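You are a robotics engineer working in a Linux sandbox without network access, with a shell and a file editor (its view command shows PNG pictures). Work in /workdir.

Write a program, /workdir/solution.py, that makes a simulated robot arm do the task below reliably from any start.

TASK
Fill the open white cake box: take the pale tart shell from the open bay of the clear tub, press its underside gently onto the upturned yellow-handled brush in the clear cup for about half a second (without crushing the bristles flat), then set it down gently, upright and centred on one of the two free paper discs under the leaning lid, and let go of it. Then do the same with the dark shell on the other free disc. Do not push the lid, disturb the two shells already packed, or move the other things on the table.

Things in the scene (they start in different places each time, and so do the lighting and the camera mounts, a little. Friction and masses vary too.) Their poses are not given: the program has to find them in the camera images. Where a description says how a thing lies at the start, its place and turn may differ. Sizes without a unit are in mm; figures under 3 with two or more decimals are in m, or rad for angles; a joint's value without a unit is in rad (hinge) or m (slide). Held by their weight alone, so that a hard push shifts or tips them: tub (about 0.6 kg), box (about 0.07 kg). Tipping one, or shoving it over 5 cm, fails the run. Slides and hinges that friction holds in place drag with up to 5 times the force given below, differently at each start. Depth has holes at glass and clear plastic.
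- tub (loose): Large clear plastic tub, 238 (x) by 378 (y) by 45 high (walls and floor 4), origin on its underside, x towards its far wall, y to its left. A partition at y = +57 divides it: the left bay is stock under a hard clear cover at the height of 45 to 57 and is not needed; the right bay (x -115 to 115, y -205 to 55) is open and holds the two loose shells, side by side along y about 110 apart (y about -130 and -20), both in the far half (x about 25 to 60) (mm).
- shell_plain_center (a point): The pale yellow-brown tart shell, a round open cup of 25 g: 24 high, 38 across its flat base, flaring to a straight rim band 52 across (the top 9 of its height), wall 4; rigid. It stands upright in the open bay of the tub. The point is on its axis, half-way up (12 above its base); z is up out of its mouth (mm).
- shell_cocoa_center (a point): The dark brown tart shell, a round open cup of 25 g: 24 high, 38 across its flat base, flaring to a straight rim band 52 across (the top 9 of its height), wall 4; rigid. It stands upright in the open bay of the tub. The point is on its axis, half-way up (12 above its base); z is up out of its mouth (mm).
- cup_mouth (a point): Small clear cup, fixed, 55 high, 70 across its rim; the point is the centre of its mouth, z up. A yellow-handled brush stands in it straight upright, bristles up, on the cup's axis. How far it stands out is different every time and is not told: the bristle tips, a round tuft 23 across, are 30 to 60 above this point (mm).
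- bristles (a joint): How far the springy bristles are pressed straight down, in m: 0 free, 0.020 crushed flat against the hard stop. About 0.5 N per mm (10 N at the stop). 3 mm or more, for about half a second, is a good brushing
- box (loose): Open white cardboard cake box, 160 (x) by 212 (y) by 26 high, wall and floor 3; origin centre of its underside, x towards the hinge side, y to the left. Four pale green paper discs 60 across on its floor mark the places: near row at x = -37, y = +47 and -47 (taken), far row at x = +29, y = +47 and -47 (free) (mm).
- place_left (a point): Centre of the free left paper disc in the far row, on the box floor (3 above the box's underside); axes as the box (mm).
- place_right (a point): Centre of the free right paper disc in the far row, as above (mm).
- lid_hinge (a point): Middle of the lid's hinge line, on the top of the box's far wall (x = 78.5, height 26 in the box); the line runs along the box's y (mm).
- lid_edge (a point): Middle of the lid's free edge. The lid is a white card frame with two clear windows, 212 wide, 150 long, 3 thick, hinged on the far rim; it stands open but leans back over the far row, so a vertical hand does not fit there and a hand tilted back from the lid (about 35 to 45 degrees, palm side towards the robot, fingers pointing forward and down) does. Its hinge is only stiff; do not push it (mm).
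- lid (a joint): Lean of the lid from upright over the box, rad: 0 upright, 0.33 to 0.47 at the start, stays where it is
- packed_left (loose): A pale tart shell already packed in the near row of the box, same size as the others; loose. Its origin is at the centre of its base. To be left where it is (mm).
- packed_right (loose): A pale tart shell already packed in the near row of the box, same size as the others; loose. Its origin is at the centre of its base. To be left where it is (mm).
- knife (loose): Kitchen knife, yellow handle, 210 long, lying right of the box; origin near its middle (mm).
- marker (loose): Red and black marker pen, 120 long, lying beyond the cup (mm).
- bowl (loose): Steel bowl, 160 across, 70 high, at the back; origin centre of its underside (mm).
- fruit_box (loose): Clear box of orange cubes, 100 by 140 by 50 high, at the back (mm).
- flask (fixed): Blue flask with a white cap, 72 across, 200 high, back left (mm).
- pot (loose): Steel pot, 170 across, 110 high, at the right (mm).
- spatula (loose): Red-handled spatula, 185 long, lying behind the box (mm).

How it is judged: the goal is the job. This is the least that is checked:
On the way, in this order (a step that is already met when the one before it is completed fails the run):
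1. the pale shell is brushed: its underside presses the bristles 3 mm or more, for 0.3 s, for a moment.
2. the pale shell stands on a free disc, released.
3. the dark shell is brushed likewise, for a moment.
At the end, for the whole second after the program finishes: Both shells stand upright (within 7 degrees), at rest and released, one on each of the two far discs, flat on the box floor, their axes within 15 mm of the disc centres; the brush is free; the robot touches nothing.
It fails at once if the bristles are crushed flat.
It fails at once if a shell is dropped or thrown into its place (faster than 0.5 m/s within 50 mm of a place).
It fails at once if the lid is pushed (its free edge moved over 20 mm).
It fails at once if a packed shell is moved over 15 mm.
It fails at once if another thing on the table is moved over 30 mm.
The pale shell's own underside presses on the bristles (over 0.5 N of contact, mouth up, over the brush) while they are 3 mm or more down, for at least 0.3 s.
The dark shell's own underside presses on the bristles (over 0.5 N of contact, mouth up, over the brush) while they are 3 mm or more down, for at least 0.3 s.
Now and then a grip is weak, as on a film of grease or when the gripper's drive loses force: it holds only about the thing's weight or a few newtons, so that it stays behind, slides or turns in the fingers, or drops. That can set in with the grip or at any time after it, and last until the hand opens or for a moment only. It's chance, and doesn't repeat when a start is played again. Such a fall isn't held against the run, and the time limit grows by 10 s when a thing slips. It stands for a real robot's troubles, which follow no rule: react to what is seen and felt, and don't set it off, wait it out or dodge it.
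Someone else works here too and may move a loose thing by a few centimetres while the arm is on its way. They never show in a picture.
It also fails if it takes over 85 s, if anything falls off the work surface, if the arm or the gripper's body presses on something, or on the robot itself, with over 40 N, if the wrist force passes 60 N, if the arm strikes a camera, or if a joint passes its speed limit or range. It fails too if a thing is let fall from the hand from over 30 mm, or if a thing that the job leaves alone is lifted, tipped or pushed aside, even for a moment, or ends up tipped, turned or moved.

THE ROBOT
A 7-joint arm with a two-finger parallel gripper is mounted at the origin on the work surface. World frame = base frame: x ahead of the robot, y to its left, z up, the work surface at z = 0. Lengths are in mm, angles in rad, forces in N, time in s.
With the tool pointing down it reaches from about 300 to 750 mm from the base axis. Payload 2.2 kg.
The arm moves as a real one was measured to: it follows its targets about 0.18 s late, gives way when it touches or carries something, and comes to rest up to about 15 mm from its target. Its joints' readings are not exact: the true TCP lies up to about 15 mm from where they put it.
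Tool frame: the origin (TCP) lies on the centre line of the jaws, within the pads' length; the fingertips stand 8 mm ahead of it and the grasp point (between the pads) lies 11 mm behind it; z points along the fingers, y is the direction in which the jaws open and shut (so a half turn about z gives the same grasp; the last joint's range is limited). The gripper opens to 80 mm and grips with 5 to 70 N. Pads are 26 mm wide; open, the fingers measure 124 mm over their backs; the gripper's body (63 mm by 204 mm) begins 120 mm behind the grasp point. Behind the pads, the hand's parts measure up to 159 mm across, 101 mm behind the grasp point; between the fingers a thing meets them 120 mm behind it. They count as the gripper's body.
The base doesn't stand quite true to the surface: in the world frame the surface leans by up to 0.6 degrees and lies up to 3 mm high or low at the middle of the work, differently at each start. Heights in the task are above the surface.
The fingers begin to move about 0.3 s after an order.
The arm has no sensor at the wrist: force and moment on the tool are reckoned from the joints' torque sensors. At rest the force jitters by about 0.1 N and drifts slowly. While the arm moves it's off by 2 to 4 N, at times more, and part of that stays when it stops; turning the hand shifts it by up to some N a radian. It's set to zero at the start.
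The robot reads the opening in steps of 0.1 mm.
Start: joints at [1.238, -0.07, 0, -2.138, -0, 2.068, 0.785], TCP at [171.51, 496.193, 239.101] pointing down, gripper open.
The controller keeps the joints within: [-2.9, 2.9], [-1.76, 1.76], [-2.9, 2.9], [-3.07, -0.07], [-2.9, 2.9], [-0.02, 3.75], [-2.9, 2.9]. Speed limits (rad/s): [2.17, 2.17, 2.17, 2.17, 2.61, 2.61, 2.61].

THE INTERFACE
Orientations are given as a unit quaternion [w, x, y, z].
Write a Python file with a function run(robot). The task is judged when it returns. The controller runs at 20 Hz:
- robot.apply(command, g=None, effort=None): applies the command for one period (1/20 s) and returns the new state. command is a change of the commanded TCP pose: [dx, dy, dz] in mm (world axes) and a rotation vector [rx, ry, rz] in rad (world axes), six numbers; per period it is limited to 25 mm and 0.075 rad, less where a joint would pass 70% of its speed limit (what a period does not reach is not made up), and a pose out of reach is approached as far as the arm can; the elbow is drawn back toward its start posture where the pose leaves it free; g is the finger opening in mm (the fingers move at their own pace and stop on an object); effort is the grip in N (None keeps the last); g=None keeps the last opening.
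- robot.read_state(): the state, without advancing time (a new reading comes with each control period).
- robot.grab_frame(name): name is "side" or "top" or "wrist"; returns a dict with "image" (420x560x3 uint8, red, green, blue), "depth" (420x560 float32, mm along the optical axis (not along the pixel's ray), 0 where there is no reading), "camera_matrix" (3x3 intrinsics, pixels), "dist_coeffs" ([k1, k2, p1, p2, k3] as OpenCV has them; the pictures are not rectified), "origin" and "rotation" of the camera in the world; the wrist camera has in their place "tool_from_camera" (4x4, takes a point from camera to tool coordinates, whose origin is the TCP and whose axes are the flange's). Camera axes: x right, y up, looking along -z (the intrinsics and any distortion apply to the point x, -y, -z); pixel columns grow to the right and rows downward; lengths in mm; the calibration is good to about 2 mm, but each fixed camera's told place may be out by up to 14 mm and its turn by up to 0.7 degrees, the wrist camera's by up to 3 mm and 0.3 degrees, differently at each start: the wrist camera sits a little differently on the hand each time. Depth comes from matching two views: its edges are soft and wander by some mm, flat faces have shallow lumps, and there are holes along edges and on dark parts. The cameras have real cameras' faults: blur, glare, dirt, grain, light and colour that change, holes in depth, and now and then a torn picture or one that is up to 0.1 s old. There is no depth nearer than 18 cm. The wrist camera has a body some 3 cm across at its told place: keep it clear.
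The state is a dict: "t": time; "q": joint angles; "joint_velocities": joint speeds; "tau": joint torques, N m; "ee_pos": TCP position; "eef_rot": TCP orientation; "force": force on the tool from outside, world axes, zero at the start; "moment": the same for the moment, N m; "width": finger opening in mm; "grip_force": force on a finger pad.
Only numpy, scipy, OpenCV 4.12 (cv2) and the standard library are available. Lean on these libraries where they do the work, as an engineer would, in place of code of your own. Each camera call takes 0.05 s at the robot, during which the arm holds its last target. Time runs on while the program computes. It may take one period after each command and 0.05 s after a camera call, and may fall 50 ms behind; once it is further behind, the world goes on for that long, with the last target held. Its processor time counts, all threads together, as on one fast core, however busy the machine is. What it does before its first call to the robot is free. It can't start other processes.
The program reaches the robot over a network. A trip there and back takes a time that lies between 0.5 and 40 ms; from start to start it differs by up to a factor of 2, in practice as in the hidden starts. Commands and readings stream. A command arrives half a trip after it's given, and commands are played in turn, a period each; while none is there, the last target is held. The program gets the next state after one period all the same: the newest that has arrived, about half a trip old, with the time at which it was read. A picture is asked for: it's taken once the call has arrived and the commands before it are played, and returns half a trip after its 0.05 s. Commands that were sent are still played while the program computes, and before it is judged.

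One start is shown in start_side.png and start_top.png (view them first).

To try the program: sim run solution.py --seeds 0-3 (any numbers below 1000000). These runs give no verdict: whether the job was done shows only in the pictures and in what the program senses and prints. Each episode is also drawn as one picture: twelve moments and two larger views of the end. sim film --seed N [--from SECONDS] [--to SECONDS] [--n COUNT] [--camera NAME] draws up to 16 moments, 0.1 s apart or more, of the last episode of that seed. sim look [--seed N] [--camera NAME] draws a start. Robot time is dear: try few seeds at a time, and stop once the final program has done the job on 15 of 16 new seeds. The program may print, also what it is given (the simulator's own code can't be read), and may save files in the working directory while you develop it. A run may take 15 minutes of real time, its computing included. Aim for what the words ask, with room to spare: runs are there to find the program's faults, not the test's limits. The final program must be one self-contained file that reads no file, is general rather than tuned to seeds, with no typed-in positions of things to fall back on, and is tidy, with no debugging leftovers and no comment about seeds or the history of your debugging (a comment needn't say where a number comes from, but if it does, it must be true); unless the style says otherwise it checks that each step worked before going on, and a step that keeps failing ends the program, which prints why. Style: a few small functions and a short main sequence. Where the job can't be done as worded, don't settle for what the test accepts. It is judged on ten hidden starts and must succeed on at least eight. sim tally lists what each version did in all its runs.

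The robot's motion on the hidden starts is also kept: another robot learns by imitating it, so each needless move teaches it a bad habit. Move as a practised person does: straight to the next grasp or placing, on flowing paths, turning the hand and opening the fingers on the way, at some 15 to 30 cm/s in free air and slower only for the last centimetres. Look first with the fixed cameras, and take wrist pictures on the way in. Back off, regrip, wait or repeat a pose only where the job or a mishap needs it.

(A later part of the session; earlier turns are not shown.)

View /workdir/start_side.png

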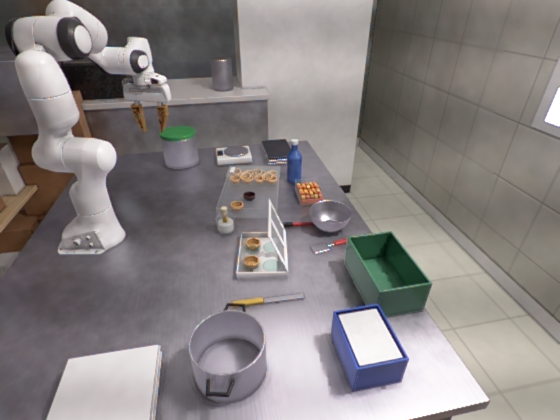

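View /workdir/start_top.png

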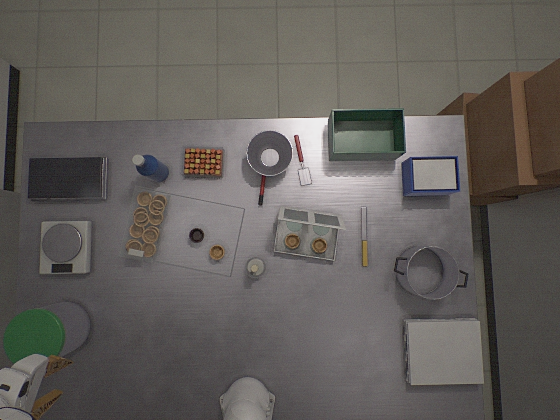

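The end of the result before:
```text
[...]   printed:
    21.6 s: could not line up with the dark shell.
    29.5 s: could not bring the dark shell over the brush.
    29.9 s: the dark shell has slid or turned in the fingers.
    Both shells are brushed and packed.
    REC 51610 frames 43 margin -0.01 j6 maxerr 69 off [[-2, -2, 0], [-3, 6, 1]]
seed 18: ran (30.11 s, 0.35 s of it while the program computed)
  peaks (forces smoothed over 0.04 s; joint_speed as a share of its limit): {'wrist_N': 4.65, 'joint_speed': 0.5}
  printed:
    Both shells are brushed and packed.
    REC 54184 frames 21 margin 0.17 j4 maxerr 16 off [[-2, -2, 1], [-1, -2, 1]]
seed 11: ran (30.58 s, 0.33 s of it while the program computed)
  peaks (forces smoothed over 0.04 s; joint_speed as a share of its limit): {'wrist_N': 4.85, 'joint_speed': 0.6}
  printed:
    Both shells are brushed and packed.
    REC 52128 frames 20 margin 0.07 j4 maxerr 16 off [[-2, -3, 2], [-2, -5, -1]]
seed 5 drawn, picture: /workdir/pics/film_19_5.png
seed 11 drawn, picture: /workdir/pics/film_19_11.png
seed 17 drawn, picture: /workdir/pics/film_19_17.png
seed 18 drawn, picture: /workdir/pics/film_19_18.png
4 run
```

```bash
cd /workdir; grep -v find_held data/r51610/ev.txt; python3 dev/show.py 51610 14 17 20 22
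```

View /workdir/b.png

View /workdir/pics/film_19_17.png

```text
0.28 [172 496 240] >> pick F[-0.06 -0.15  0.13]
0.28 [172 496 240]    best_heading[-1] 0.583756344567719 (8ms)
0.28 [172 496 240]    detour[-1] [] (4ms)
1.68 [338 304 135]    find_shell[0] [454.47 282.17  19.33] (22ms)
2.11 [392 265 128]    find_shell[1] [452.93 284.14  18.59] (20ms)
2.55 [424 270  93]    find_shell[2] [453.32 284.92  19.11] (16ms)
2.98 [446 280  60]    find_shell[3] [452.22 284.8   18.29] (16ms)
4.43 [455 291  42] >> brush_shell F[ 3.23 -1.83  1.71]
4.43 [455 291  42]    best_heading[3] 0.7061960421044988 (7ms)
4.43 [455 291  42]    detour[3] [array([443.55231851, 118.90628212, 145.85497933,   0.644976 (8ms)
6.58 [438  27 146]    find_brush[4] [506.99  -4.31 106.06] (4ms)
6.86 [438  17 141]    find_brush[5] [506.9   -5.13 106.64] (4ms)
9.31 [514  -3 123] >> place F[0.39 1.28 5.08]
9.31 [514  -3 123]    detour[5] [array([ 442.00134265, -171.63082511,  167.30832815,    0.46 (19ms)
10.95 [ 460 -267  147]    find_box[6] [ 527.5  -319.      0.68   -0.03] (36ms)
11.38 [ 475 -341  117]    find_box[7] [ 530.   -319.      1.82   -0.03] (32ms)
11.68 [ 497 -351   95]    find_box[8] [ 529.17 -319.      2.81   -0.03] (35ms)
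11.96 [ 515 -353   91]    find_box[9] [ 529.44 -319.      2.98   -0.03] (40ms)
12.40 [ 510 -364   91]    find_box[10] [ 529.35 -321.5     2.71   -0.03] (32ms)
12.70 [ 521 -367   78] >> set_down F[ 0.96 -1.26  1.92]
15.70 [ 525 -369   90] >> check_placed F[ 2.89 -1.32  2.11]
15.83 [ 508 -367   99]    find_shell[11] [ 555.08 -370.87    5.33] (12ms)
15.83 [ 508 -367   99] >> pick F[ 3.43 -0.64  1.84]
15.83 [ 508 -367   99]    best_heading[11] 2.262638802339921 (8ms)
15.83 [ 508 -367   99]    detour[11] [] (4ms)
18.32 [357 206  85]    find_shell[12] [333.19 296.4    7.27] (16ms)
18.76 [331 287  71]    find_shell[13] [335.08 295.28   9.  ] (19ms)
19.20 [318 291  44]    find_shell[14] [335.01 296.89   9.04] (20ms)
19.48 [320 294  34]    find_shell[15] [338.17 299.02   9.61] (18ms)
19.77 [319 298  31]    find_shell[16] [341.65 301.53   9.64] (19ms)
20.06 [319 298  31]    find_shell[17] [341.44 302.77   9.87] (20ms)
20.35 [318 299  30]    find_shell[18] [340.32 303.06   9.89] (16ms)
20.63 [316 299  29]    find_shell[19] [339.63 305.45  10.97] (12ms)
20.93 [315 300  29]    find_shell[20] [337.8  306.29  11.76] (16ms)
21.21 [314 301  29]    find_shell[21] [337.45 307.95  12.06] (20ms)
21.49 [313 302  29]    find_shell[22] [337.24 309.29  12.46] (12ms)
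21.59 [313 302  29] !! could not line up with the dark shell
21.59 [313 302  29] >> recover F[ 0.11 -1.08  1.07]
21.89 [312 302  32] >> search F[-0.53 -0.39  0.66]
21.89 [312 302  32]    detour[22] [] (3ms)
22.03 [309 301  38]    find_shell[23] [337.82 309.94  10.39] (40ms)
22.03 [309 301  38] >> pick F[-0.27 -0.94  0.21]
22.03 [309 301  38]    best_heading[23] 1.7023154607880633 (12ms)
22.03 [309 301  38]    detour[23] [] (4ms)
22.47 [295 289  81]    find_shell[24] None (8ms)
22.91 [322 259  96]    find_shell[25] [339.1  311.88  11.4 ] (20ms)
23.34 [336 277  81]    find_shell[26] [339.91 311.27  12.01] (16ms)
23.63 [335 290  59]    find_shell[27] [339.56 311.54  12.4 ] (20ms)
23.92 [338 294  55]    find_shell[28] [339.04 311.9   11.67] (20ms)
24.36 [341 297  57]    find_shell[29] [338.37 311.63  10.92] (20ms)
25.86 [341 317  37] >> brush_shell F[-0.51  0.38  1.28]
25.86 [341 317  37]    best_heading[29] 0.6885572212972454 (8ms)
25.86 [341 317  37]    detour[29] [array([475.33154098,  58.1384761 , 166.75981194,   0.891308 (12ms)
29.54 [514   0 135] !! could not bring the dark shell over the brush
29.54 [514   0 135] >> recover F[3.58 0.53 3.94]
29.54 [514   0 135] >> brush_shell F[3.58 0.53 3.94]
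29.54 [514   0 135]    best_heading[30] 0.6885572212972454 (4ms)
29.54 [514   0 135]    detour[30] [] (0ms)
29.88 [513  -5 141] !! the dark shell has slid or turned in the fingers
29.88 [513  -5 141] >> recover F[ 2.87 -1.36  2.71]
29.88 [513  -5 141] >> put_back F[ 2.87 -1.36  2.71]
29.88 [513  -5 141]    detour[31] [array([425.94890303, 150.18925297, 159.87019022,   1.195436 (8ms)
31.38 [384 217 130] >> set_down F[ 0.01 -0.8   2.81]
34.03 [333 304  48] >> pick F[-0.04  0.15  2.72]
34.03 [333 304  48]    best_heading[31] 1.7040241384056323 (8ms)
34.03 [333 304  48]    detour[31] [] (4ms)
34.17 [335 293  62]    find_shell[32] [338.1  313.79  10.67] (12ms)
34.61 [345 267  92]    find_shell[33] [340.37 311.56   9.32] (16ms)
35.09 [340 292  80]    find_shell[34] [341.79 310.69   9.75] (20ms)
35.58 [339 310  46]    find_shell[35] [342.16 312.17  10.06] (16ms)
36.88 [341 314  30] >> brush_shell F[-2.24  1.98  0.94]
36.88 [341 314  30]    best_heading[35] 0.6885572212972454 (8ms)
36.88 [341 314  30]    detour[35] [array([475.23721162,  57.57355713, 163.30851405,   0.891650 (12ms)
40.92 [511  -8 119] >> place F[1.78 1.62 6.09]
40.92 [511  -8 119]    detour[36] [array([ 494.02107179, -138.65749038,  166.76751917,    0.50 (4ms)
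42.41 [ 486 -186  142]    find_box[37] None (32ms)
42.84 [ 484 -253  114]    find_box[38] [ 526.88 -318.17    2.99   -0.07] (24ms)
43.13 [ 504 -258   95]    find_box[39] [ 534.38 -320.67    3.49    0.  ] (28ms)
43.42 [ 514 -260   90]    find_box[40] [ 531.88 -320.67    3.87   -0.03] (36ms)
43.86 [ 511 -276   85]    find_box[41] [ 532.72 -320.67    3.37   -0.06] (36ms)
44.11 [ 525 -276   77] >> set_down F[ 2.81 -1.46  2.68]
47.71 [ 526 -281   87] >> check_placed F[ 3.42 -0.72  1.29]
47.84 [ 510 -280   98]    find_shell[42] [ 560.75 -268.97    7.65] (8ms)
```

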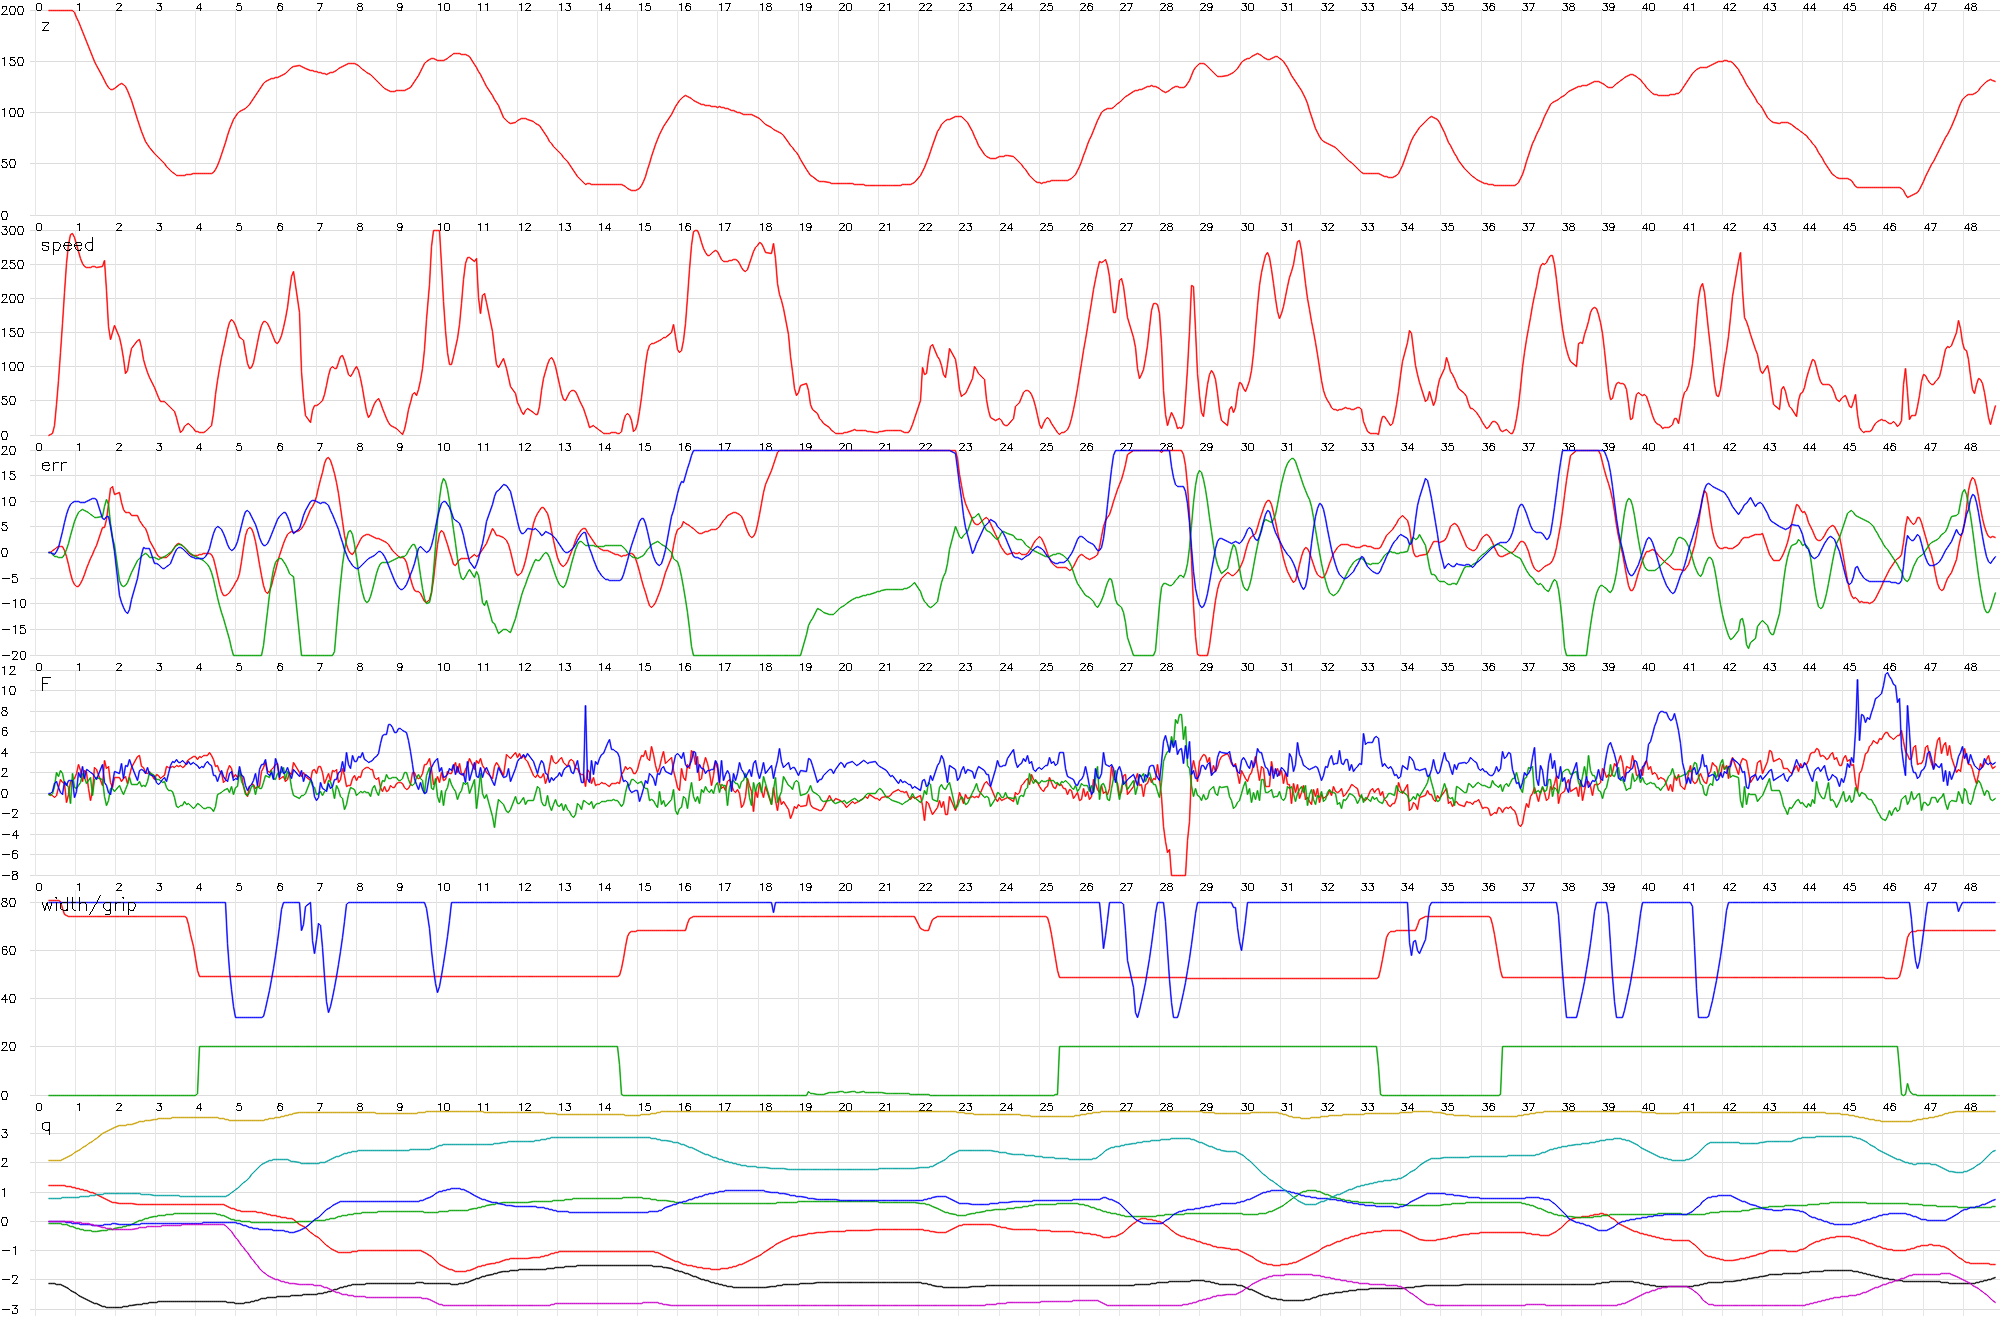

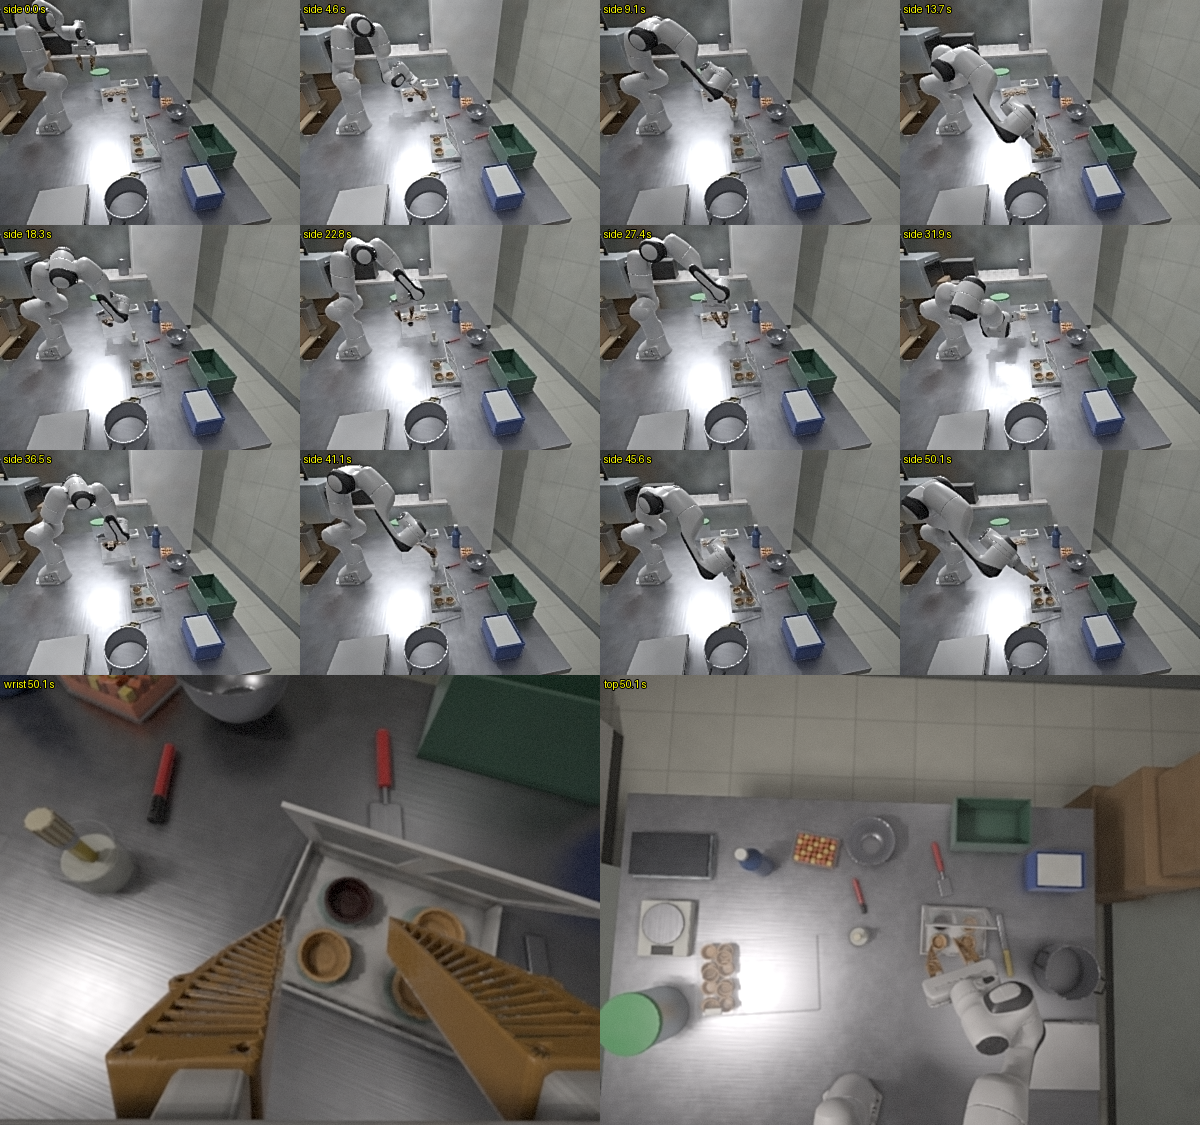

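```bash
cd /workdir; python3 - <<'E'
import sys;sys.path[:0]=['.','dev']
from show import *
v=load(52588,16)
for px in ((262,232),(240,248),(200,275),(160,305),(148,299),(93,372),(238,372),(374,230),(440,258),(500,291)):
    xy=cv2.undistortPoints(np.float32(px).reshape(1,1,2),v.K,v.dist)[0,0];d=(v.axes@np.r_[xy,1])@v.hand;o=(v.origin-v.tcp)@v.hand
    print(px,(o+d*(12-o[0])/d[0]).round(1))
from ed import edit
edit(("OPEN, RELEASE, GRIP_FORCE = 74.0, 68.0, 20.0","OPEN, GRIP_FORCE = 68.0, 20.0"),
("None, RELEASE, True","None, OPEN, True"),("arm.opening = RELEASE","arm.opening = OPEN"),
('''# The way in under the lid: height and distance before the place, wanted slant, greatest skew to the box.
ENTRY = [(105, 80, 0.78, 0.65), (70, 48, 0.7, 0.48), (34, 11, 0.5, 0.17)]
''','''ENTRY = [(105, 80), (70, 48), (34, 11)]     # the slope between lid and packed shells: above and before a place
'''),
('''def backed_off(pose, distance):
    return shifted(pose, distance * np.cos(pose[4]), distance * np.sin(pose[4]))
''','''def lead_in(pose, up, back):
    """A pose on the way down to another.

    A tilted hand that points straight away from the base runs out of wrist and elbow. Where the
    box asks for such a heading, the hand comes in at a slant and squares up on the way down."""
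    slant, most_skew = (np.interp(up, (7, 34, 70, 105), values) for values in ((0.3, 0.5, 0.7, 0.78), (0, 0.17, 0.48, 0.65)))
    return shifted(pose, up, back) + [0, 0, 0, np.clip(bearing(pose) + slant - pose[3], 0, most_skew), 0]


def backed_off(pose, distance):
    return lead_in(pose, distance * np.cos(pose[4]), distance * np.sin(pose[4]))
'''),
('''def entry_pose(final, stage):
    """A pose on the slope between the lid and the packed shells.

    The hand comes in at a slant, which spares the wrist, and squares up to the box on the way down."""
    up, back, slant, most_skew = ENTRY[stage]
    pose = shifted(final, up, back)
    pose[3] += np.clip(bearing(final) + slant - final[3], 0, most_skew)
    return pose


''',''),("entry_pose(final(), stage)","lead_in(final(), *ENTRY[stage])"),("entry_pose(released, stage)","lead_in(released, *ENTRY[stage])"),
('''    """A heading that keeps the hand clear, close to slant from the radial direction.

    A tilted hand that points straight away from the base runs out of elbow and wrist."""
''','''    """A heading that keeps the hand clear, close to a given slant from the radial direction."""
'''),
("crowding = (25 - clearance(obstacles, hand, poses, 25).min()) / 13","crowding = (18 - clearance(obstacles, hand, poses, 18).min()) / 10"),
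("np.radians(np.arange(0, 86, 5)), key=cost)","np.radians(np.arange(30, 96, 5)), key=cost)"),
("TUB_POINTS = np.vstack([outline(117, 187, 45) - [0, 20, 0], lattice","TUB_POINTS = np.vstack([outline(115, 185, z) - [0, 20, 0] for z in (15, 30, 45)]\n                       + [lattice"),
("range(57, 170, 14), [57])])","range(57, 170, 14), [57])])"),
('''    yaw = best_heading(scene.obstacles(name), hand_points(OPEN, laden=False),
                       lambda yaw: grasp_pose(shell.value, yaw), shell.value, easy_slant(shell.value))
''','''    if scene.in_box(shell.value):
        yaw = scene.box.value[3]
    else:
        yaw = best_heading(scene.obstacles(name), hand_points(OPEN, laden=False),
                           lambda yaw: grasp_pose(shell.value, yaw), shell.value, easy_slant(shell.value))
'''),
('''    def obstacles(self''','''    def in_box(self, point):
        return outside_of(((point - self.box.value[:3]) @ turn(self.box.value[3]))[:2], (0, 0), (80, 106)) < 0

    def obstacles(self'''),
('''    arm.wait(lambda: shifted(goal(), -4), lambda: arm.push(1) - free > (2.5 if arm.gap(goal()) < 5 else 9)
             or arm.tcp[2] < goal()[2] - 1, 1.8, speed=TOUCH)
    if arm.gap(goal()) > 9:
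        raise Mishap("the shell met something on the way down")
    rest = arm.lead
''','''
    def landed():
        height = arm.tcp[2] - goal()[2]
        return height < -1 or arm.push(1) - free > (2.5 if height < 5 else 9)

    arm.wait(lambda: shifted(goal(), -4), landed, 1.8, speed=TOUCH)
    if arm.tcp[2] - goal()[2] > 8:
        raise Mishap("the shell met something on the way down")
    rest = shifted(goal(), arm.tcp[2] - goal()[2])
'''),("released = shifted(arm.lead, 4)","released = arm.lead"),
)
E
cat > dev/mock.py <<'E'
"""Kinematic mock: real planning and control code, ideal perception, modelled controller."""
import sys,io,contextlib;sys.path[:0]=['.','dev']
import solution as S,kin,numpy as np
from solution import *
from t5 import lo,hi
from multiprocessing import Pool
np.set_printoptions(suppress=True,linewidth=200,precision=2)
Ws=[np.array([0,0,.031,0,.0125,0,0]),np.array([0,1,1,1,1,1,0])*.032]
def layout(seed):
    g=np.random.default_rng(seed)
    while 1:
        tub=np.r_[g.uniform(365,660),g.uniform(160,340),0,np.radians(g.uniform(-26,26))]
        a,b=[np.r_[g.uniform(-68,68),g.uniform(-155,0)] for _ in 'ab']
        cup=np.r_[g.uniform(420,650),g.uniform(-150,90),0];box=np.r_[g.uniform(390,600),g.uniform(-400,-180),0,np.radians(g.uniform(-12,12))]
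        loc=lambda p,f:((p-f[:3])@turn(f[3]))[:2]
        sh={n:in_world(tub,*p,4) for n,p in(('pale',a),('dark',b))}
        if np.linalg.norm(a-b)>85 and outside_of(loc(cup,tub),(0,-20),(119,189))>55 and outside_of(loc(cup,box),(0,0),(80,106))>65 and min(outside_of(loc(in_world(box,x,106),tub),(0,-20),(119,189)) for x in(-80,0,80))>25 and all(400<np.hypot(*s[:2])<720 for s in sh.values()): return tub,cup,box,sh,g.uniform(85,115),g
class Mock:
    def __init__(s,seed):
        s.tub,s.cup,s.box,s.sh,s.tip,s.g=layout(seed);s.W=Ws[seed%2];s.qc=kin.q0.copy();s.q=s.qc.copy();s.m=s.q.copy();s.t=0;s.w=80.;s.cmds=[(s.qc,80)]*2;s.gs=[80]*6;s.log=[];s.held=None;s.qd=np.zeros(7);s.upd()
    def upd(s):
        p,R,_,_=kin.fk(s.q);f=0
        if s.held:
            b=s.sh[s.held[0]]=p+R@s.held[1]
            f=max(0,s.tip-b[2])*.5 if np.hypot(*(b-s.cup)[:2])<25 else max(0,3-b[2])*3
        s.st=dict(t=s.t,q=s.q,joint_velocities=s.qd,ee_pos=p,eef_rot=Rotation.from_matrix(R).as_quat(scalar_first=True),force=np.r_[0,0,f],width=s.w,grip_force=20. if s.held else 0);s.log.append((s.st,s.held))
    def read_state(s): return s.st
    def sim(s,dt):
        s.cmds.append((s.qc,0));qc=s.cmds[-2][0];q0=s.q
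        s.m=s.m+(qc-s.m)*(1-np.exp(-dt/.06));e=s.m-s.q;e=np.sign(e)*np.maximum(abs(e)-JOINT_FRICTION,0)
        s.q=s.q+e*(1-np.exp(-dt/(.13+JOINT_LAG)));s.qd=(s.q-q0)/dt;s.t+=dt
        g=s.gs[-6];s.w+=np.clip(g-s.w,-100*dt,100*dt);p,R,_,_=kin.fk(s.q)
        if s.w<=49 and not s.held:
            for n,b in s.sh.items():
                if np.linalg.norm(b+20*UP-p)<12: s.held=(n,(b-p)@R)
        if s.held:
            s.w=max(s.w,49)
            if s.w>52: s.held=None
        s.upd()
    def apply(s,c,g=None,e=None):
        s.gs.append(g);p,R,_,_=kin.fk(s.qc);p=p+c[:3];R=Rotation.from_rotvec(c[3:]).as_matrix()@R;q=s.qc
        for it in range(2):
            pp,RR,J,_=kin.fk(q);Ji=J.T@np.linalg.inv(J@J.T+1e-5*np.eye(6))
            q=np.clip(q+Ji@np.r_[(p-pp)/1000,Rotation.from_matrix(R@RR.T).as_rotvec()]+(it==0)*(np.eye(7)-Ji@J)@(s.W*(kin.q0-q)),lo,hi)
        d=q-s.qc;s.qc=s.qc+d/max(1,(abs(d)/(JOINT_SPEEDS*.7*.05)).max());s.sim(.05);return s.st
    def grab_frame(s,n): s.sim(.085)
def one(seed,verbose=False):
    m=Mock(seed);off=np.r_[m.g.normal(0,8,2),m.g.normal(0,5)];o4=np.r_[off,0];nz=lambda:m.g.normal(0,.7,3)
    S.look_over_table=lambda r:Scene(m.tub+o4,m.cup+off,m.box+o4,{n:b+off for n,b in m.sh.items()})
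    S.View=lambda f,p,R:(p,R)
    def vis(v,pt,x): return ((pt-v[0])@v[1])[0]>x
    S.find_shell=lambda v,n,*a:m.sh[n]+nz() if vis(v,m.sh[n],-5) or abs(((m.sh[n]-v[0])@v[1])[1])<15 else None
    S.find_held=lambda v,b,a:(m.held[1],a) if m.held else None
    S.find_brush=lambda v,n:m.cup+m.tip*UP+nz() if vis(v,m.cup+m.tip*UP,15) else None
    S.find_box=lambda v,n:m.box+np.r_[nz(),0]
    out=io.StringIO()
    with contextlib.redirect_stdout(out): S.run(m)
    L=m.log;Q=np.array([x['q'] for x,_ in L]);M=np.minimum(Q-lo,hi-Q);P=np.array([x['ee_pos'] for x,_ in L]);R=np.array([quat_matrix(x['eef_rot']) for x,_ in L])
    w=lambda pts,f:cKDTree(pts@turn(f[3]).T+f[:3]);T=[w(LIDS,m.box),w(TUB_POINTS,m.tub),cKDTree(BRUSH_POINTS+m.cup+m.tip*UP),w(np.vstack([circles((26,27))+[x,y,0] for x,y in PACKED]),m.box)]
    C=np.full((len(L),4),99.)
    for i in range(0,len(L),2):
        H=P[i]+hand_points(L[i][0]['width'],L[i][1] is not None)@R[i].T
        C[i]=[t.query(H,distance_upper_bound=60)[0].min() for t in T]
        if np.hypot(*(P[i]-m.cup)[:2])<14: C[i,2]=99
    tt=np.array([x['t'] for x,_ in L])
    return [seed,m.t,M.min(),M.min(0).argmin()+1,tt[M.min(1).argmin()],abs(Q[:,2]).max(),Q[:,5].max(),*np.minimum(C.min(0),99),*tt[C.argmin(0)],out.getvalue().count('\n')],out.getvalue()
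if __name__=='__main__':
    with Pool(4) as p: r=p.map(one,range(int(sys.argv[1])))
    A=np.array([x[0] for x in r]);print('seed T margin joint t q3 q6 | lid tub brush packed | times | lines');print(np.percentile(A,[0,5,50,95,100],axis=0))
    for a,(_,o) in zip(A,r):
        if a[2]<.04 or a[5]>1.7 or a[7]<9 or a[8]<3 or a[9]<6 or a[10]<5 or a[-1]>1: print(a,o.replace('\n',' ')[:150] if a[-1]>1 else '')
E
time OMP_NUM_THREADS=1 OPENBLAS_NUM_THREADS=1 python3 dev/mock.py 160
```

```text
(262, 232) [ 12.  -35.8   1.2]
(240, 248) [ 12.  -46.2 -26.6]
(200, 275) [ 12.  -59.6 -59.1]
(160, 305) [ 12.  -67.9 -83.1]
(148, 299) [ 12.  -74.  -79.2]
(93, 372) [  12.   -73.1 -115. ]
(238, 372) [  12.   -35.3 -113.9]
(374, 230) [12.  37.3  5.6]
(440, 258) [ 12.   56.7 -40.5]
(500, 291) [ 12.   63.6 -73.9]
seed T margin joint t q3 q6 | lid tub brush packed | times | lines
[[  0.    25.65   0.01   4.     1.4    0.37   2.79   1.56   0.94   9.28   8.69   2.97   2.8    4.84  11.22   1.  ]
 [  7.95  26.53   0.04   4.     1.6    0.48   2.84   6.76   2.17  12.87   9.52   9.2    3.44   7.    11.81   1.  ]
 [ 79.5   28.18   0.17   4.     6.99   1.13   3.02  15.4   13.07  16.07  11.06  13.15   4.76   8.11  24.53   1.  ]
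 [151.05  57.06   0.4    4.    23.86   2.36   3.41  16.82  24.36  18.84  12.2   34.77  19.73  22.88  45.07   5.  ]
 [159.    61.36   0.49   4.    26.54   2.58   3.61  17.46  29.83  20.42  13.62  53.21  22.61  24.33  55.44   6.  ]]
[ 0.   36.48  0.11  4.    6.36  1.88  3.16 14.68  3.23 16.06 11.56 12.42 19.1   7.81 33.79  2.  ] 28.4 s: the dark shell does not stand centred on its disc. Both shells are brushed and packed. 
[ 1.   28.39  0.03  4.   24.05  0.98  2.89 17.16  5.67 16.39 11.09 12.59  4.07  7.68 12.39  1.  ] 
[ 2.   53.4   0.12  4.    6.66  1.79  3.09 14.74  4.06 15.81 10.36 24.9   3.57  7.78 30.29  4.  ] 26.5 s: the dark shell does not stand centred on its disc. 35.7 s: the dark shell does not stand centred on its disc. 45.0 s: the dark shell does not 
[ 3.   27.74  0.18  4.    1.95  2.11  3.35 15.89  1.5  15.25 11.42 25.3   4.84  8.24 12.65  1.  ] 
[ 4.   54.04  0.37  4.    6.34  0.88  3.3  13.08 15.82 16.   11.91 37.81 17.8   9.42 51.4   4.  ] 27.2 s: the dark shell does not stand centred on its disc. 36.3 s: the dark shell does not stand centred on its disc. 45.6 s: the dark shell does not 
[11.   29.05  0.2   4.    1.7   1.88  3.11 16.68 11.22 15.58 10.96 26.47 19.53  7.64 12.35  1.  ] 
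[12.   29.14  0.18  4.   17.12  2.    3.05 16.58 17.17 12.51 10.42 12.69 19.56  9.38 26.5   1.  ] 
[13.   55.89  0.36  4.   22.76  0.41  3.05 15.92 11.02 15.54  9.94 35.69 18.33  9.35 50.46  5.  ] 27.9 s: the dark shell does not stand centred on its disc. 37.4 s: the dark shell does not stand centred on its disc. 46.7 s: the dark shell does not 
[16.   60.84  0.02  4.   17.65  0.62  2.99 11.05  2.13 18.42  9.77 12.79 20.34  9.56 44.95  5.  ] 31.0 s: the dark shell does not stand centred on its disc. 41.0 s: the dark shell does not stand centred on its disc. 50.9 s: the dark shell does not 
[18.   27.77  0.09  4.    6.47  1.9   3.35 15.82  0.94 15.75 10.32 25.34  4.47  8.41 12.62  1.  ] 
[22.   29.91  0.26  4.    1.8   2.29  3.21 12.55 14.36 17.21 11.11 27.37 19.6   7.14 13.12  1.  ] 
[25.   29.28  0.08  4.    1.9   1.81  3.37 15.91  9.9  13.56 11.09 28.45  4.41 11.63 14.03  1.  ] 
[26.   55.88  0.16  4.    1.75  1.85  3.19 14.19 16.46 18.26 10.51 26.44  3.24  8.08 41.11  5.  ] 28.1 s: the dark shell does not stand centred on its disc. 37.2 s: the dark shell does not stand centred on its disc. 46.5 s: the dark shell does not 
[27.   44.16  0.19  4.    6.69  1.12  3.26 13.2  11.89 13.54 11.64 43.28 18.66  9.58 32.99  3.  ] 26.7 s: the dark shell does not stand centred on its disc. 35.7 s: the dark shell does not stand centred on its disc. Both shells are brushed and pack
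[28.   30.73  0.4   4.    1.65  0.83  2.93 14.94  1.85 16.39 11.47 14.73  6.92  9.93 28.05  2.  ] 4.0 s: the pale shell is not where it was seen. Both shells are brushed and packed. 
[29.   56.6   0.13  4.    5.89  1.28  3.31 12.76 15.08 17.96 11.47 38.6   3.84  7.91 52.97  5.  ] 27.9 s: the dark shell does not stand centred on its disc. 37.2 s: the dark shell does not stand centred on its disc. 46.9 s: the dark shell does not 
[30.   26.37  0.24  4.    5.89  1.97  3.08 15.91 19.98 16.14 12.26 11.62 18.69  9.11 23.63  1.  ] 
[31.   27.05  0.15  4.   22.66  0.67  2.79 16.4   2.17 16.   11.48 12.45 18.53  7.44 24.37  1.  ] 
[32.   27.4   0.17  4.    1.69  1.79  3.04 16.96  6.43 15.7  10.4  11.95 18.03 22.06 24.77  1.  ] 
[36.   55.27  0.14  4.    7.61  0.59  3.06 15.24 11.43 17.08  9.89 12.82 18.9   8.31 32.16  4.  ] 28.3 s: the dark shell does not stand centred on its disc. 37.5 s: the dark shell does not stand centred on its disc. 46.8 s: the dark shell does not 
[37.   26.37  0.26  4.    1.54  1.87  3.01 14.89 12.58 16.14  9.52  9.31 17.09  8.61 23.73  1.  ] 
[38.   27.85  0.19  4.    1.7   1.87  3.05 15.83 22.77 14.83 11.74 12.35 18.83  7.74 25.17  1.  ] 
[39.   27.57  0.19  4.    7.01  2.16  3.16 16.61  3.42 13.71 10.55 11.52 19.4   8.61 24.94  1.  ] 
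[40.   28.14  0.28  4.    6.98  0.78  3.02 15.73  1.83 15.71 11.1  12.59  3.44  9.48 25.5   1.  ] 
[41.   27.45  0.49  4.   23.01  0.49  2.98 16.92  2.24 17.91 10.37 12.65 18.93  7.84 24.77  1.  ] 
[43.   27.04  0.05  4.    1.85  1.72  2.88  3.73 13.55 16.49 11.05  7.48 18.16  7.78 12.19  1.  ] 
[44.   31.19  0.48  4.   14.18  0.66  3.04 13.52 22.79 17.81 12.17 16.44 22.61 11.83 28.55  2.  ] 4.5 s: the pale shell is not where it was seen. Both shells are brushed and packed. 
[45.   27.11  0.05  4.   15.42  1.88  2.93  6.11 10.92 18.66 11.21  2.97 17.76  7.54 24.27  1.  ] 
[48.   27.61  0.06  4.   16.16  1.93  3.4   6.75 14.95 10.51 10.16  9.72  4.27 10.42 12.52  1.  ] 
[50.   27.85  0.08  4.   16.72  1.9   3.07 16.35  2.83 11.25 10.69 25.37 17.69  9.14 12.25  1.  ] 
[52.   55.6   0.08  4.    8.62  2.04  3.15 15.18  3.81 15.42 10.3  53.21  4.38  9.56 41.72  4.  ] 28.8 s: the dark shell does not stand centred on its disc. 37.9 s: the dark shell does not stand centred on its disc. 47.2 s: the dark shell does not 
[53.   37.21  0.02  4.    1.94  2.55  3.52 16.16 11.63 12.45  9.5  34.72  3.44  6.51 25.23  2.  ] 28.8 s: the dark shell does not stand centred on its disc. Both shells are brushed and packed. 
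[54.   27.09  0.25  4.   22.5   0.95  2.89 15.68  2.51 17.91 11.97 12.35 18.43  9.14 24.4   1.  ] 
[55.   27.74  0.24  4.   16.67  1.11  2.98 15.25  1.96 15.15 12.62 12.09  4.34  9.38 25.1   1.  ] 
[56.   27.5   0.16  4.    7.34  0.91  2.95  5.43 15.88 15.35 11.52  9.65  3.4   8.04 12.55  1.  ] 
[58.   57.04  0.09  4.   15.92  0.48  3.   15.61 20.19 14.86  9.44 10.58 19.06  8.38 52.07  4.  ] 28.7 s: the dark shell does not stand centred on its disc. 38.5 s: the dark shell does not stand centred on its disc. 48.3 s: the dark shell does not 
[59.   53.88  0.18  4.    1.75  1.87  3.31 13.04 17.89 15.29 10.66 46.65  3.74  6.61 11.22  4.  ] 14.7 s: the pale shell does not stand centred on its disc. 36.0 s: the dark shell does not stand centred on its disc. 45.3 s: the dark shell does not 
[61.   29.4   0.11  4.   10.6   2.25  3.11 15.29 12.5  17.45 11.75 26.97 19.43 24.06 12.85  1.  ] 
[62.   27.82  0.11  4.    1.8   1.75  3.07 15.16 28.81 12.9  10.02 11.92  3.54 22.33 25.13  1.  ] 
[63.   29.82  0.04  4.   17.66  2.2   3.1  16.41 12.07 14.51  9.5  14.02  4.37 24.33 27.14  1.  ] 
[64.   55.4   0.11  4.    6.67  2.03  3.2  15.87 16.95 14.02 10.3  12.69  3.97  9.98 43.58  4.  ] 29.0 s: the dark shell does not stand centred on its disc. 38.0 s: the dark shell does not stand centred on its disc. 47.1 s: the dark shell does not 
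[65.   26.59  0.05  4.    5.69  1.71  3.06 16.22 21.82 15.99 11.76 12.05  3.64  7.64 11.85  1.  ] 
[71.   27.12  0.03  4.    6.56  1.94  3.06  9.75 11.19 15.96 11.26 21.8   3.97  7.68 24.44  1.  ] 
[72.   28.96  0.24  4.    7.71  2.4   3.23 14.96 14.84 14.28 10.07 13.59  4.57 24.14 26.18  1.  ] 
[74.   28.57  0.17  4.    7.31  2.09  3.26 15.37  4.03 15.15 11.3  26.14  3.87  8.58 12.79  1.  ] 
[77.   27.44  0.11  4.    6.62  2.    3.38 14.86 15.31 13.76 10.88 25.    3.87  9.98 12.29  1.  ] 
[78.   28.94  0.11  4.    6.09  1.98  3.06 15.82 22.99 15.58 11.46 26.5  19.46  7.78 12.69  1.  ] 
[79.   36.44  0.25  4.    1.7   2.46  3.43 14.34 16.67 16.07 10.48 26.13  3.84 19.73 31.85  2.  ] 27.9 s: the dark shell does not stand centred on its disc. Both shells are brushed and packed. 
[80.   27.7   0.22  4.    5.99  1.94  3.06 16.26 17.72 16.11 10.32 25.07 18.73  7.84 12.25  1.  ] 
[81.   26.64  0.21  4.    6.22  1.93  3.   14.68 28.98 14.68 11.05 24.    3.97  7.78 12.09  1.  ] 
[82.   27.6   0.17  4.   23.11  1.3   2.85  6.77 11.55 15.61 10.92  9.55  3.67  7.24 24.97  1.  ] 
[83.   27.32  0.19  4.    1.54  1.75  2.98 16.64  2.52 15.92 10.51  9.61 17.59  8.81 11.72  1.  ] 
[84.   27.72  0.4   4.    1.4   0.78  3.06  2.13  3.74 18.05 12.81  7.38 18.76  7.78 25.04  1.  ] 
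[85.   26.75  0.19  4.    1.64  1.77  3.05  9.52 22.58 20.24 10.92  9.51 18.79  8.91 11.42  1.  ] 
[86.   30.47  0.08  4.    9.47  2.06  3.01 14.93  3.29 15.62 11.53 15.57 22.24 10.79 27.88  2.  ] 4.2 s: the pale shell is not where it was seen. Both shells are brushed and packed. 
[89.   28.85  0.06  4.   10.25  2.02  3.37 17.34  2.64 12.87 10.21 12.65  3.87  7.54 26.17  1.  ] 
[90.   38.82  0.19  4.    1.75  2.52  3.41 13.74 21.74 15.71 11.02  6.84  3.87  7.44 12.45  2.  ] 30.0 s: the dark shell does not stand centred on its disc. Both shells are brushed and packed. 
[93.   29.63  0.1   4.    8.5   2.06  3.26 15.26 12.15 15.38 11.13 27.24 20.7   9.62 13.83  1.  ] 
[95.   29.27  0.17  4.   10.65  2.33  3.41 15.38 10.43 17.35 10.1  26.64  4.07  7.54 13.09  1.  ] 
[96.   26.57  0.07  4.    6.07  1.82  3.19 16.42  3.35 15.32 10.45 24.14  3.37  8.01 12.12  1.  ] 
[97.   28.97  0.16  4.    1.85  2.51  3.33 16.84  7.77 15.24  8.69 26.64  4.07  8.38 12.79  1.  ] 
[98.   28.99  0.06  4.    1.89  1.81  3.4  16.04  1.84 15.3  11.   26.5   4.47  9.24 12.35  1.  ] 
[100.    61.36   0.06   4.    19.38   2.13   3.47  13.15  12.43  17.02   8.69  16.     6.68  10.19  55.44   6.  ] 4.1 s: the pale shell is not where it was seen. 32.2 s: the dark shell does not stand centred on its disc. 41.9 s: the dark shell does not stand centr
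[101.    55.17   0.28   4.     9.91   0.83   3.03  15.73   2.26  17.19   9.88  25.83  17.69   7.21  51.7    5.  ] 27.5 s: the dark shell does not stand centred on its disc. 36.6 s: the dark shell does not stand centred on its disc. 45.9 s: the dark shell does not 
[103.    59.9    0.02   4.    24.75   1.13   2.98  13.06  12.24  16.4   10.98  25.33   3.87   7.38  36.93   5.  ] 30.5 s: the dark shell does not stand centred on its disc. 40.5 s: the dark shell does not stand centred on its disc. 50.2 s: the dark shell does not 
[106.    26.99   0.13   4.    10.63   0.59   2.97   3.83  17.01  16.68  11.78   7.48  18.46   8.18  12.49   1.  ] 
[107.    27.15   0.37   4.     1.7    0.98   3.07  16.61   2.53  13.53  11.38  12.02  18.39   9.21  24.47   1.  ] 
[109.    28.52   0.21   4.     1.9    2.35   3.25  15.14   8.91  16.21  10.47  25.84   4.34   7.44  12.79   1.  ] 
[112.    28.1    0.11   4.     1.7    1.71   2.9   15.1    2.    14.02  10.74  12.15   3.24  23.26  25.47   1.  ] 
[113.    36.99   0.05   4.    23.41   2.18   3.36   4.74  26.54  19.7   11.08  17.59  19.73   6.84  34.36   2.  ] 28.6 s: the dark shell does not stand centred on its disc. Both shells are brushed and packed. 
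[114.    27.5    0.03   4.     1.8    1.67   3.16  10.89   3.61  14.14  12.02   9.61   3.64   6.61  11.32   1.  ] 
[116.    25.72   0.06   4.     1.9    1.79   3.05  15.02  16.07  14.92  11.08  11.32   3.94  20.73  23.03   1.  ] 
[117.    27.37   0.3    4.    16.25   0.83   2.84  14.3    2.49  17.93  11.53  12.42  18.69   7.31  24.73   1.  ] 
[118.    27.19   0.22   4.     6.99   0.57   2.98  15.06   2.91  16.06  12.03  24.7    4.34   7.88  12.19   1.  ] 
[119.    28.71   0.32   4.     1.75   2.44   3.13  16.38  24.35  17.09  10.4   26.27  19.53   8.15  12.96   1.  ] 
[120.    28.45   0.22   4.     1.6    2.48   3.29  16.32  16.68  18.74  10.16  25.97  18.23  22.56  12.25   1.  ] 
[121.    57.33   0.06   4.    15.54   0.92   3.     8.09  16.87  14.7   10.9    6.84   3.94   7.44  44.08   5.  ] 28.0 s: the dark shell does not stand centred on its disc. 37.9 s: the dark shell does not stand centred on its disc. 47.6 s: the dark shell does not 
[122.    30.78   0.17   4.     1.75   1.88   3.34  16.41   6.81  13.19  10.97  28.35   6.28  12.19  14.9    2.  ] 3.8 s: the pale shell is not where it was seen. Both shells are brushed and packed. 
[126.    59.16   0.05   4.    16.05   1.21   3.03  14.96   3.42  15.65   9.57  12.42   3.     7.21  43.27   5.  ] 29.4 s: the dark shell does not stand centred on its disc. 39.4 s: the dark shell does not stand centred on its disc. 49.3 s: the dark shell does not 
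[127.    60.95   0.01   4.    17.31   2.03   3.55  10.44  17.14  17.59  11.45  32.05   4.17   7.44  47.35   5.  ] 30.5 s: the dark shell does not stand centred on its disc. 40.9 s: the dark shell does not stand centred on its disc. 50.9 s: the dark shell does not 
[128.    46.56   0.19   4.    23.8    2.18   3.41  14.54  12.56  16.56  10.17  12.89   4.47   7.38  25.4    3.  ] 28.9 s: the dark shell does not stand centred on its disc. 38.1 s: the dark shell does not stand centred on its disc. Both shells are brushed and pack
[130.    25.65   0.12   4.     1.75   1.72   3.03  16.71  15.34  15.45  11.74  11.55   3.94  21.06  11.35   1.  ] 
[133.    53.68   0.38   4.     1.4    0.96   3.15  14.89  13.71  17.07  11.57  43.61  17.49   7.01  39.9    4.  ] 26.9 s: the dark shell does not stand centred on its disc. 36.0 s: the dark shell does not stand centred on its disc. 45.3 s: the dark shell does not 
[134.    30.98   0.05   4.    26.54   1.96   3.38   7.35   7.83  19.72  11.63   9.22   4.41  10.03  29.35   1.  ] 
[137.    55.22   0.26   4.    10.08   0.72   3.08  14.02  14.96  17.96  10.95  26.1   17.96   7.58  33.73   4.  ] 27.8 s: the dark shell does not stand centred on its disc. 37.2 s: the dark shell does not stand centred on its disc. 46.4 s: the dark shell does not 
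[138.    27.32   0.1    4.     1.75   2.35   3.1   15.17  12.11  17.23  10.93  11.82   4.04  20.33  24.53   1.  ] 
[139.    27.42   0.16   4.     5.87   1.89   2.99  15.35   2.49  15.77  12.12  12.29  18.86   7.98  12.09   1.  ] 
[140.    57.32   0.04   4.    10.26   2.24   3.61  15.06   2.95  14.74   9.72  36.16   3.94   6.91  19.94   4.  ] 15.9 s: the pale shell does not stand centred on its disc. 37.9 s: the dark shell does not stand centred on its disc. 48.1 s: the dark shell does not 
[141.    36.78   0.11   4.     1.6    1.69   3.18  15.86  13.89  14.55  12.18  12.19   3.97  23.2   11.99   2.  ] 28.9 s: the dark shell does not stand centred on its disc. Both shells are brushed and packed. 
[143.    54.56   0.07   4.     6.32   0.74   3.07  14.24  17.08  15.32  10.69  25.27  17.33   9.45  49.13   5.  ] 26.9 s: the dark shell does not stand centred on its disc. 36.0 s: the dark shell does not stand centred on its disc. 45.3 s: the dark shell does not 
[145.    26.1    0.3    4.     1.7    2.58   3.21  16.91  14.42  16.67   9.96  11.75   4.27   7.24  11.45   1.  ] 
[146.    59.32   0.04   4.    24.33   0.69   3.01  14.31  17.79  16.5   10.2   27.74  18.96   7.88  33.56   5.  ] 29.5 s: the dark shell does not stand centred on its disc. 39.6 s: the dark shell does not stand centred on its disc. 49.4 s: the dark shell does not 
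[148.    26.62   0.08   4.     1.9    1.82   3.04  16.72   6.22  16.22  10.51  24.13   4.24   8.91  11.52   1.  ] 
[150.    29.76   0.11   4.    25.22   1.9    3.09   1.56  19.04  20.42  11.58   8.75  20.34   9.26  27.08   1.  ] 
[152.    54.59   0.36   4.     1.7    1.04   3.17  15.01  12.69  16.13  10.63  26.14   4.51   7.81  31.52   4.  ] 27.8 s: the dark shell does not stand centred on its disc. 36.9 s: the dark shell does not stand centred on its disc. 46.1 s: the dark shell does not 
[153.    28.49   0.21   4.     1.65   2.19   3.29  15.22  15.19  18.23  12.54  12.29  18.86   6.74  25.8    1.  ] 
[155.    26.82   0.13   4.     1.65   2.32   3.43  15.66  15.33  18.65  11.42  24.33  17.19   8.51  11.82   1.  ] 
[157.    27.45   0.21   4.     1.54   1.84   3.    16.27  12.48  13.27  11.2   11.85   3.67   8.44  24.77   1.  ] 
[158.    29.25   0.06   4.     2.     2.28   3.44  14.77  10.63  18.15  10.48  26.77   3.2    6.91  12.52   1.  ] 

real	1m16.275s
user	4m47.459s
sys	0m0.143s
```

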